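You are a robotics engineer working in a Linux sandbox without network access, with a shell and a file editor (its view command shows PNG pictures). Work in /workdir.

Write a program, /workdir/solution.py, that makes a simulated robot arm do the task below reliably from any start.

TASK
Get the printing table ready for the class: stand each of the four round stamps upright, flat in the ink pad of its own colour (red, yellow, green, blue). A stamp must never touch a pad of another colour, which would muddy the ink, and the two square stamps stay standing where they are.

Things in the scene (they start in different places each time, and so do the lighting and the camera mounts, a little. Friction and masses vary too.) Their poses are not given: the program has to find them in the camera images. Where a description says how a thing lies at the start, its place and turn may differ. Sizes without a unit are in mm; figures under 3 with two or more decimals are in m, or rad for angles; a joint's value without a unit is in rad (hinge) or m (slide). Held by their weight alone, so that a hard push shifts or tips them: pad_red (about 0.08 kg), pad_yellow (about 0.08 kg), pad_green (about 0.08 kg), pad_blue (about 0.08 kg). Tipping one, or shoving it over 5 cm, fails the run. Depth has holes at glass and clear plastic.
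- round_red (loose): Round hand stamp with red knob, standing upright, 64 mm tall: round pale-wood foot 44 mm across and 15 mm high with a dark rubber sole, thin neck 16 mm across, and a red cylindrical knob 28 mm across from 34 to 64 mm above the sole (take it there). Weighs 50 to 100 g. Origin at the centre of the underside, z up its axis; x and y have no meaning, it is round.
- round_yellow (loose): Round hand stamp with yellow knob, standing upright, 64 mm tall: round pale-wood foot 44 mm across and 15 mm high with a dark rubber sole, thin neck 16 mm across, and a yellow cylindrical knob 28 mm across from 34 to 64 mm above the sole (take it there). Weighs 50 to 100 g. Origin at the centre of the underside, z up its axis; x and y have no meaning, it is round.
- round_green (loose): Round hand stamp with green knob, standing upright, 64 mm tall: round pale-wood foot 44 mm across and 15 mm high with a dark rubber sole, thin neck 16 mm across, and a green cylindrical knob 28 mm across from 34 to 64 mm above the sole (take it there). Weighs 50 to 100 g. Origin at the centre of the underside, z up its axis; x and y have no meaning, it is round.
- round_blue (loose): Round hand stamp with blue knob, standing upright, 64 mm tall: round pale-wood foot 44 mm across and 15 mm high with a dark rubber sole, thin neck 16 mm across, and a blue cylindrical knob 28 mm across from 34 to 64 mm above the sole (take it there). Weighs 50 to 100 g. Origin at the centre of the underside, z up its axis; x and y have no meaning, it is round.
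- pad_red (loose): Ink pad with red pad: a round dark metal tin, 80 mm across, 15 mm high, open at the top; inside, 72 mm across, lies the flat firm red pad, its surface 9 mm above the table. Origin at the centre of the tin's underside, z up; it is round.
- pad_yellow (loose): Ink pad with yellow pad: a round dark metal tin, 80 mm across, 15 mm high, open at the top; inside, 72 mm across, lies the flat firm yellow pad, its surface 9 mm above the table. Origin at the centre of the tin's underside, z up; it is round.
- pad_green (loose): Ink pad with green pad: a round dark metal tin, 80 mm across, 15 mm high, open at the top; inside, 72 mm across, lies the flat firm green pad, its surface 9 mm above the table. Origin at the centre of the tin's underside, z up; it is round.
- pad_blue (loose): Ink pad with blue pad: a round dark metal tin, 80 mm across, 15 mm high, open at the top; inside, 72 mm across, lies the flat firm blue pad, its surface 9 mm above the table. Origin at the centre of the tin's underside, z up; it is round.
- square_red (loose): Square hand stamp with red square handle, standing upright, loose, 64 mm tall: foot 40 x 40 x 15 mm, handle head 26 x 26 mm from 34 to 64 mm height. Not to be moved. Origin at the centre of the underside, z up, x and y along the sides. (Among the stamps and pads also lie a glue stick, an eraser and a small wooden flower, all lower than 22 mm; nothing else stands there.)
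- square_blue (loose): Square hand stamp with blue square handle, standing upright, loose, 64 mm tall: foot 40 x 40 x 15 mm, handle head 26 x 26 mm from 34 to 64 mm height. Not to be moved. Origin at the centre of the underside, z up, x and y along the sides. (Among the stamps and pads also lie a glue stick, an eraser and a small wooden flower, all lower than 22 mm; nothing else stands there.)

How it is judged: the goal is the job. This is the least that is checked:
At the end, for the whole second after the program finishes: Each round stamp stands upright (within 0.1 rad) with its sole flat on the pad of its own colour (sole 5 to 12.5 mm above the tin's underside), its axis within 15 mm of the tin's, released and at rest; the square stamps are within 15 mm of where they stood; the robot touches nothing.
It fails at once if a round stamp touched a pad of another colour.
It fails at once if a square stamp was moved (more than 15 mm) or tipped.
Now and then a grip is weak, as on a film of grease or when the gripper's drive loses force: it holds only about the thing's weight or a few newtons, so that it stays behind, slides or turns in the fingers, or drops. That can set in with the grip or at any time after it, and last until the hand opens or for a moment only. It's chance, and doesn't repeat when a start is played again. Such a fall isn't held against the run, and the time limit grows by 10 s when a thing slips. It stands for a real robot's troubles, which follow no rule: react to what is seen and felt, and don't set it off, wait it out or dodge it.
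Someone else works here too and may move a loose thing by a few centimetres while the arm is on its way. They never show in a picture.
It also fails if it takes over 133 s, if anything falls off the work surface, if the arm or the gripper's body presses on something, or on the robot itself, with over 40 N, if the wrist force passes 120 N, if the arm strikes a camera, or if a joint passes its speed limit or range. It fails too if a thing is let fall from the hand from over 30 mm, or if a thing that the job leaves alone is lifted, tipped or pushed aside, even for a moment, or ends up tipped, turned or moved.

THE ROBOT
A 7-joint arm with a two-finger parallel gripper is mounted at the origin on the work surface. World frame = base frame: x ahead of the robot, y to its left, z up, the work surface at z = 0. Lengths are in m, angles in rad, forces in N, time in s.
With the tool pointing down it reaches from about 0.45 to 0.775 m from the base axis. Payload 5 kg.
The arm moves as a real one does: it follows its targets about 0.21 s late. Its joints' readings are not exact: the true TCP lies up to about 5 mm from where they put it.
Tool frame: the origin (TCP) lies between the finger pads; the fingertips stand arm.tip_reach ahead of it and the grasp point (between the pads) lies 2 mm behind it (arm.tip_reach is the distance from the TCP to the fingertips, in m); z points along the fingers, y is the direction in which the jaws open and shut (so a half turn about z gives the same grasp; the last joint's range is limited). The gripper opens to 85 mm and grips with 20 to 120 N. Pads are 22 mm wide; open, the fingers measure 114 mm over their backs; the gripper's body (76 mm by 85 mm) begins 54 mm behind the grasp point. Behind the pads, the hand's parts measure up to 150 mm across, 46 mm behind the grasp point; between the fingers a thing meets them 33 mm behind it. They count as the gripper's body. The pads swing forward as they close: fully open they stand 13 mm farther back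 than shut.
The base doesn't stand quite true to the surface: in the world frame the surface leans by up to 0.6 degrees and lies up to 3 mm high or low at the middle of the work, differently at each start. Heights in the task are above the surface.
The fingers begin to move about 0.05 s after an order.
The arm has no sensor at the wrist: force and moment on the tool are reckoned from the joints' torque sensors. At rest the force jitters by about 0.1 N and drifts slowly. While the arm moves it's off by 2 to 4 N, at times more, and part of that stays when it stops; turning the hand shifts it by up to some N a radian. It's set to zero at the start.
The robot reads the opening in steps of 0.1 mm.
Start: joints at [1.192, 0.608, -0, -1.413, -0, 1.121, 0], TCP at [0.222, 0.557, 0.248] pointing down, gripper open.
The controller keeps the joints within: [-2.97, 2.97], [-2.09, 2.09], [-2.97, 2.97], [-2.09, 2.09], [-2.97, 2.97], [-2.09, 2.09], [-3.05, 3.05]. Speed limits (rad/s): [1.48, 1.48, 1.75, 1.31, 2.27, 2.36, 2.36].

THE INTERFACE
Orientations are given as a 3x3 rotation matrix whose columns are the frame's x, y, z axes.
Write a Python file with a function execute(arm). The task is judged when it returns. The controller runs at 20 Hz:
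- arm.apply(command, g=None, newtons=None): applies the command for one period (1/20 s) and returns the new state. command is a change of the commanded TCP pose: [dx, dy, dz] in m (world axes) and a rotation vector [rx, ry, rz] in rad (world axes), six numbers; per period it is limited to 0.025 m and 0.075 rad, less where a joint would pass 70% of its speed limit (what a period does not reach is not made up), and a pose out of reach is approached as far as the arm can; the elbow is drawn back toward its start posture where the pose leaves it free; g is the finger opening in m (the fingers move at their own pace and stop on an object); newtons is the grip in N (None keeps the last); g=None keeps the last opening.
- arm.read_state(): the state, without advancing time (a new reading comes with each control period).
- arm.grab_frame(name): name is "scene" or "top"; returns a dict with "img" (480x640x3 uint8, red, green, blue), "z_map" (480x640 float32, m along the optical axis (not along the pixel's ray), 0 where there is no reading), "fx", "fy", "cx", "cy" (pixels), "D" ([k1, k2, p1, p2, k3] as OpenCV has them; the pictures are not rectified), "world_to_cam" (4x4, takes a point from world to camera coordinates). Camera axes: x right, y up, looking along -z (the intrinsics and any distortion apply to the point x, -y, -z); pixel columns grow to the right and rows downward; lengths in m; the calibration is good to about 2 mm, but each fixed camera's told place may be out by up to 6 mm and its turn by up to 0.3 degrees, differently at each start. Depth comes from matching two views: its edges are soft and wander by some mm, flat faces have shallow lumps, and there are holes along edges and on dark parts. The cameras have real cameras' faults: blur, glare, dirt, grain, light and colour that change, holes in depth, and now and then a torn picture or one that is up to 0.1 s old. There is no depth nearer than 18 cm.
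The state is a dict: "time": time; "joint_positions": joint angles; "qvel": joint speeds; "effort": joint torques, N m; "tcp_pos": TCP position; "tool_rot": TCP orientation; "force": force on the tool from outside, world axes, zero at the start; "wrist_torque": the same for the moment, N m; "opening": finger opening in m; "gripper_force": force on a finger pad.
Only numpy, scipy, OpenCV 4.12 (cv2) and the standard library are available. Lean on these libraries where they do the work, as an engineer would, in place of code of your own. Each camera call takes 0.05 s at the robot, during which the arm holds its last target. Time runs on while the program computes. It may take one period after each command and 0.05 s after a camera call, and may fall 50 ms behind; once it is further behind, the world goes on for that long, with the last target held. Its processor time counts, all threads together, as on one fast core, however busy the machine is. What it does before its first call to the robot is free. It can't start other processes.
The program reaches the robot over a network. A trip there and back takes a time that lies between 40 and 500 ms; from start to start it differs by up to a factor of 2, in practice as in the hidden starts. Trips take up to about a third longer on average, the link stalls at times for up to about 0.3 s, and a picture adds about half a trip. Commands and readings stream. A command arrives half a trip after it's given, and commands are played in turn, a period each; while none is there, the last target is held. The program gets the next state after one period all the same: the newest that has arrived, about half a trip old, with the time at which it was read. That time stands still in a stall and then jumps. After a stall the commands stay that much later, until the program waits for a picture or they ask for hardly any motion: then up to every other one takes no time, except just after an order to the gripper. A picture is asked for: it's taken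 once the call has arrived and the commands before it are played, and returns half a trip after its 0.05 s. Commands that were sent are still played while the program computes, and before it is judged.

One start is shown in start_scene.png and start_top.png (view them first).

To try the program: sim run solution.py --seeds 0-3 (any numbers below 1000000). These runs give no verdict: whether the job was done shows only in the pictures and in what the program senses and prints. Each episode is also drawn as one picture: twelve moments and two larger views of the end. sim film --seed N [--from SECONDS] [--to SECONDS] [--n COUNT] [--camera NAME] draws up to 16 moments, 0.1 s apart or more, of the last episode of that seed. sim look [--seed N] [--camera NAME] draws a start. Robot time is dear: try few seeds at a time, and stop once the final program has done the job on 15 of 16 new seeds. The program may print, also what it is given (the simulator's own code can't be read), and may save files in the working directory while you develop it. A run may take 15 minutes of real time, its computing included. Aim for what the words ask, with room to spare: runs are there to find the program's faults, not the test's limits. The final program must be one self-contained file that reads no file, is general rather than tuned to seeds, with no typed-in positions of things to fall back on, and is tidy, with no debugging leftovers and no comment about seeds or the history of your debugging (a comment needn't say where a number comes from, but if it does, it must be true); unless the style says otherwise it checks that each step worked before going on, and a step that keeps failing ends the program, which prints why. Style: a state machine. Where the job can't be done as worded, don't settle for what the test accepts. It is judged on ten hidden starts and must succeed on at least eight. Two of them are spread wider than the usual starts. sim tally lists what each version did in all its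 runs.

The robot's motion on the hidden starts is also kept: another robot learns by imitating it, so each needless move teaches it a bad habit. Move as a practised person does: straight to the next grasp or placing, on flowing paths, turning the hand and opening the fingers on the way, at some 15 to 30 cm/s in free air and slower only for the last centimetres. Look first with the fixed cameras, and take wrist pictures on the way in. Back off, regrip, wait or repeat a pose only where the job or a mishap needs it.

View /workdir/start_scene.png

View /workdir/start_top.png

```bash
cd /workdir; ls -la; sim --help; sim run --help; sim look --help; sim film --help; nproc; python3 -c "import cv2,scipy,numpy;print(cv2.__version__,scipy.__version__,numpy.__version__)"; python3 -c "import matplotlib"
```

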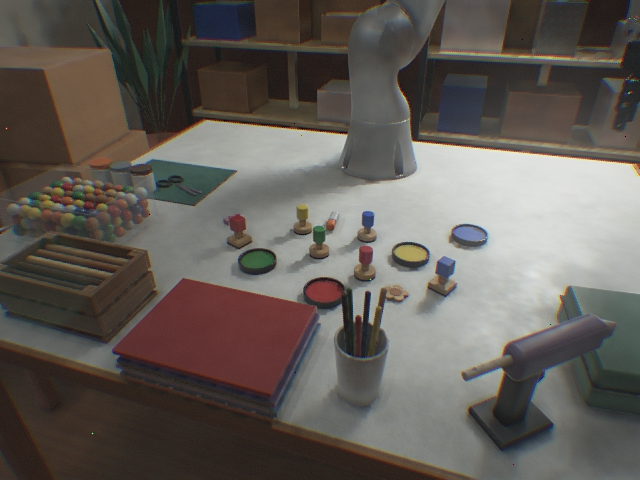

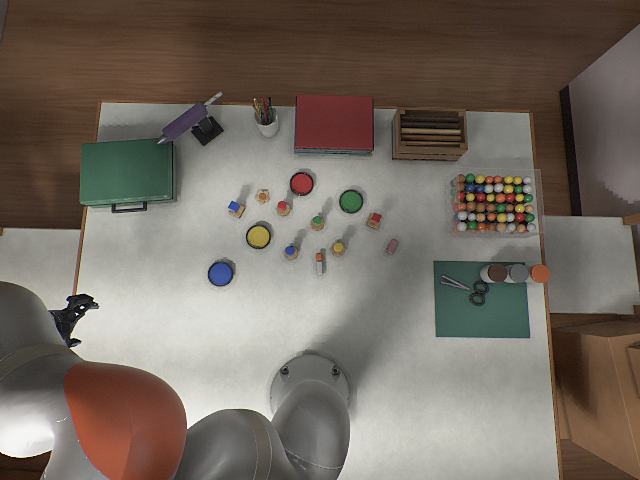

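```text
total 844
drwxr-xr-x  3 agent agent   4096 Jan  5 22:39 .
drwxr-xr-x 23 root  root    4096 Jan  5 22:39 ..
drwxr-xr-x  2 agent agent   4096 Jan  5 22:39 pics
-rw-r--r--  1 agent agent 409389 Jan  1  1970 start_scene.png
-rw-r--r--  1 agent agent 438359 Jan  1  1970 start_top.png
usage: sim [-h] {run,look,film,tally} ...

positional arguments:
  {run,look,film,tally}

options:
  -h, --help            show this help message and exit
usage: sim run [-h] [--seeds SEEDS] [--film] program

positional arguments:
  program

options:
  -h, --help     show this help message and exit
  --seeds SEEDS
  --film
usage: sim look [-h] [--seed SEED] [--camera CAMERA]

options:
  -h, --help       show this help message and exit
  --seed SEED
  --camera CAMERA
usage: sim film [-h] [--seed SEED] [--from START] [--to STOP] [--n N]
                [--camera CAMERA]

options:
  -h, --help       show this help message and exit
  --seed SEED
  --from START
  --to STOP
  --n N
  --camera CAMERA
4
4.12.0 1.16.1 2.3.5
Traceback (most recent call last):
  File "<string>", line 1, in <module>
    import matplotlib
ModuleNotFoundError: No module named 'matplotlib'
```

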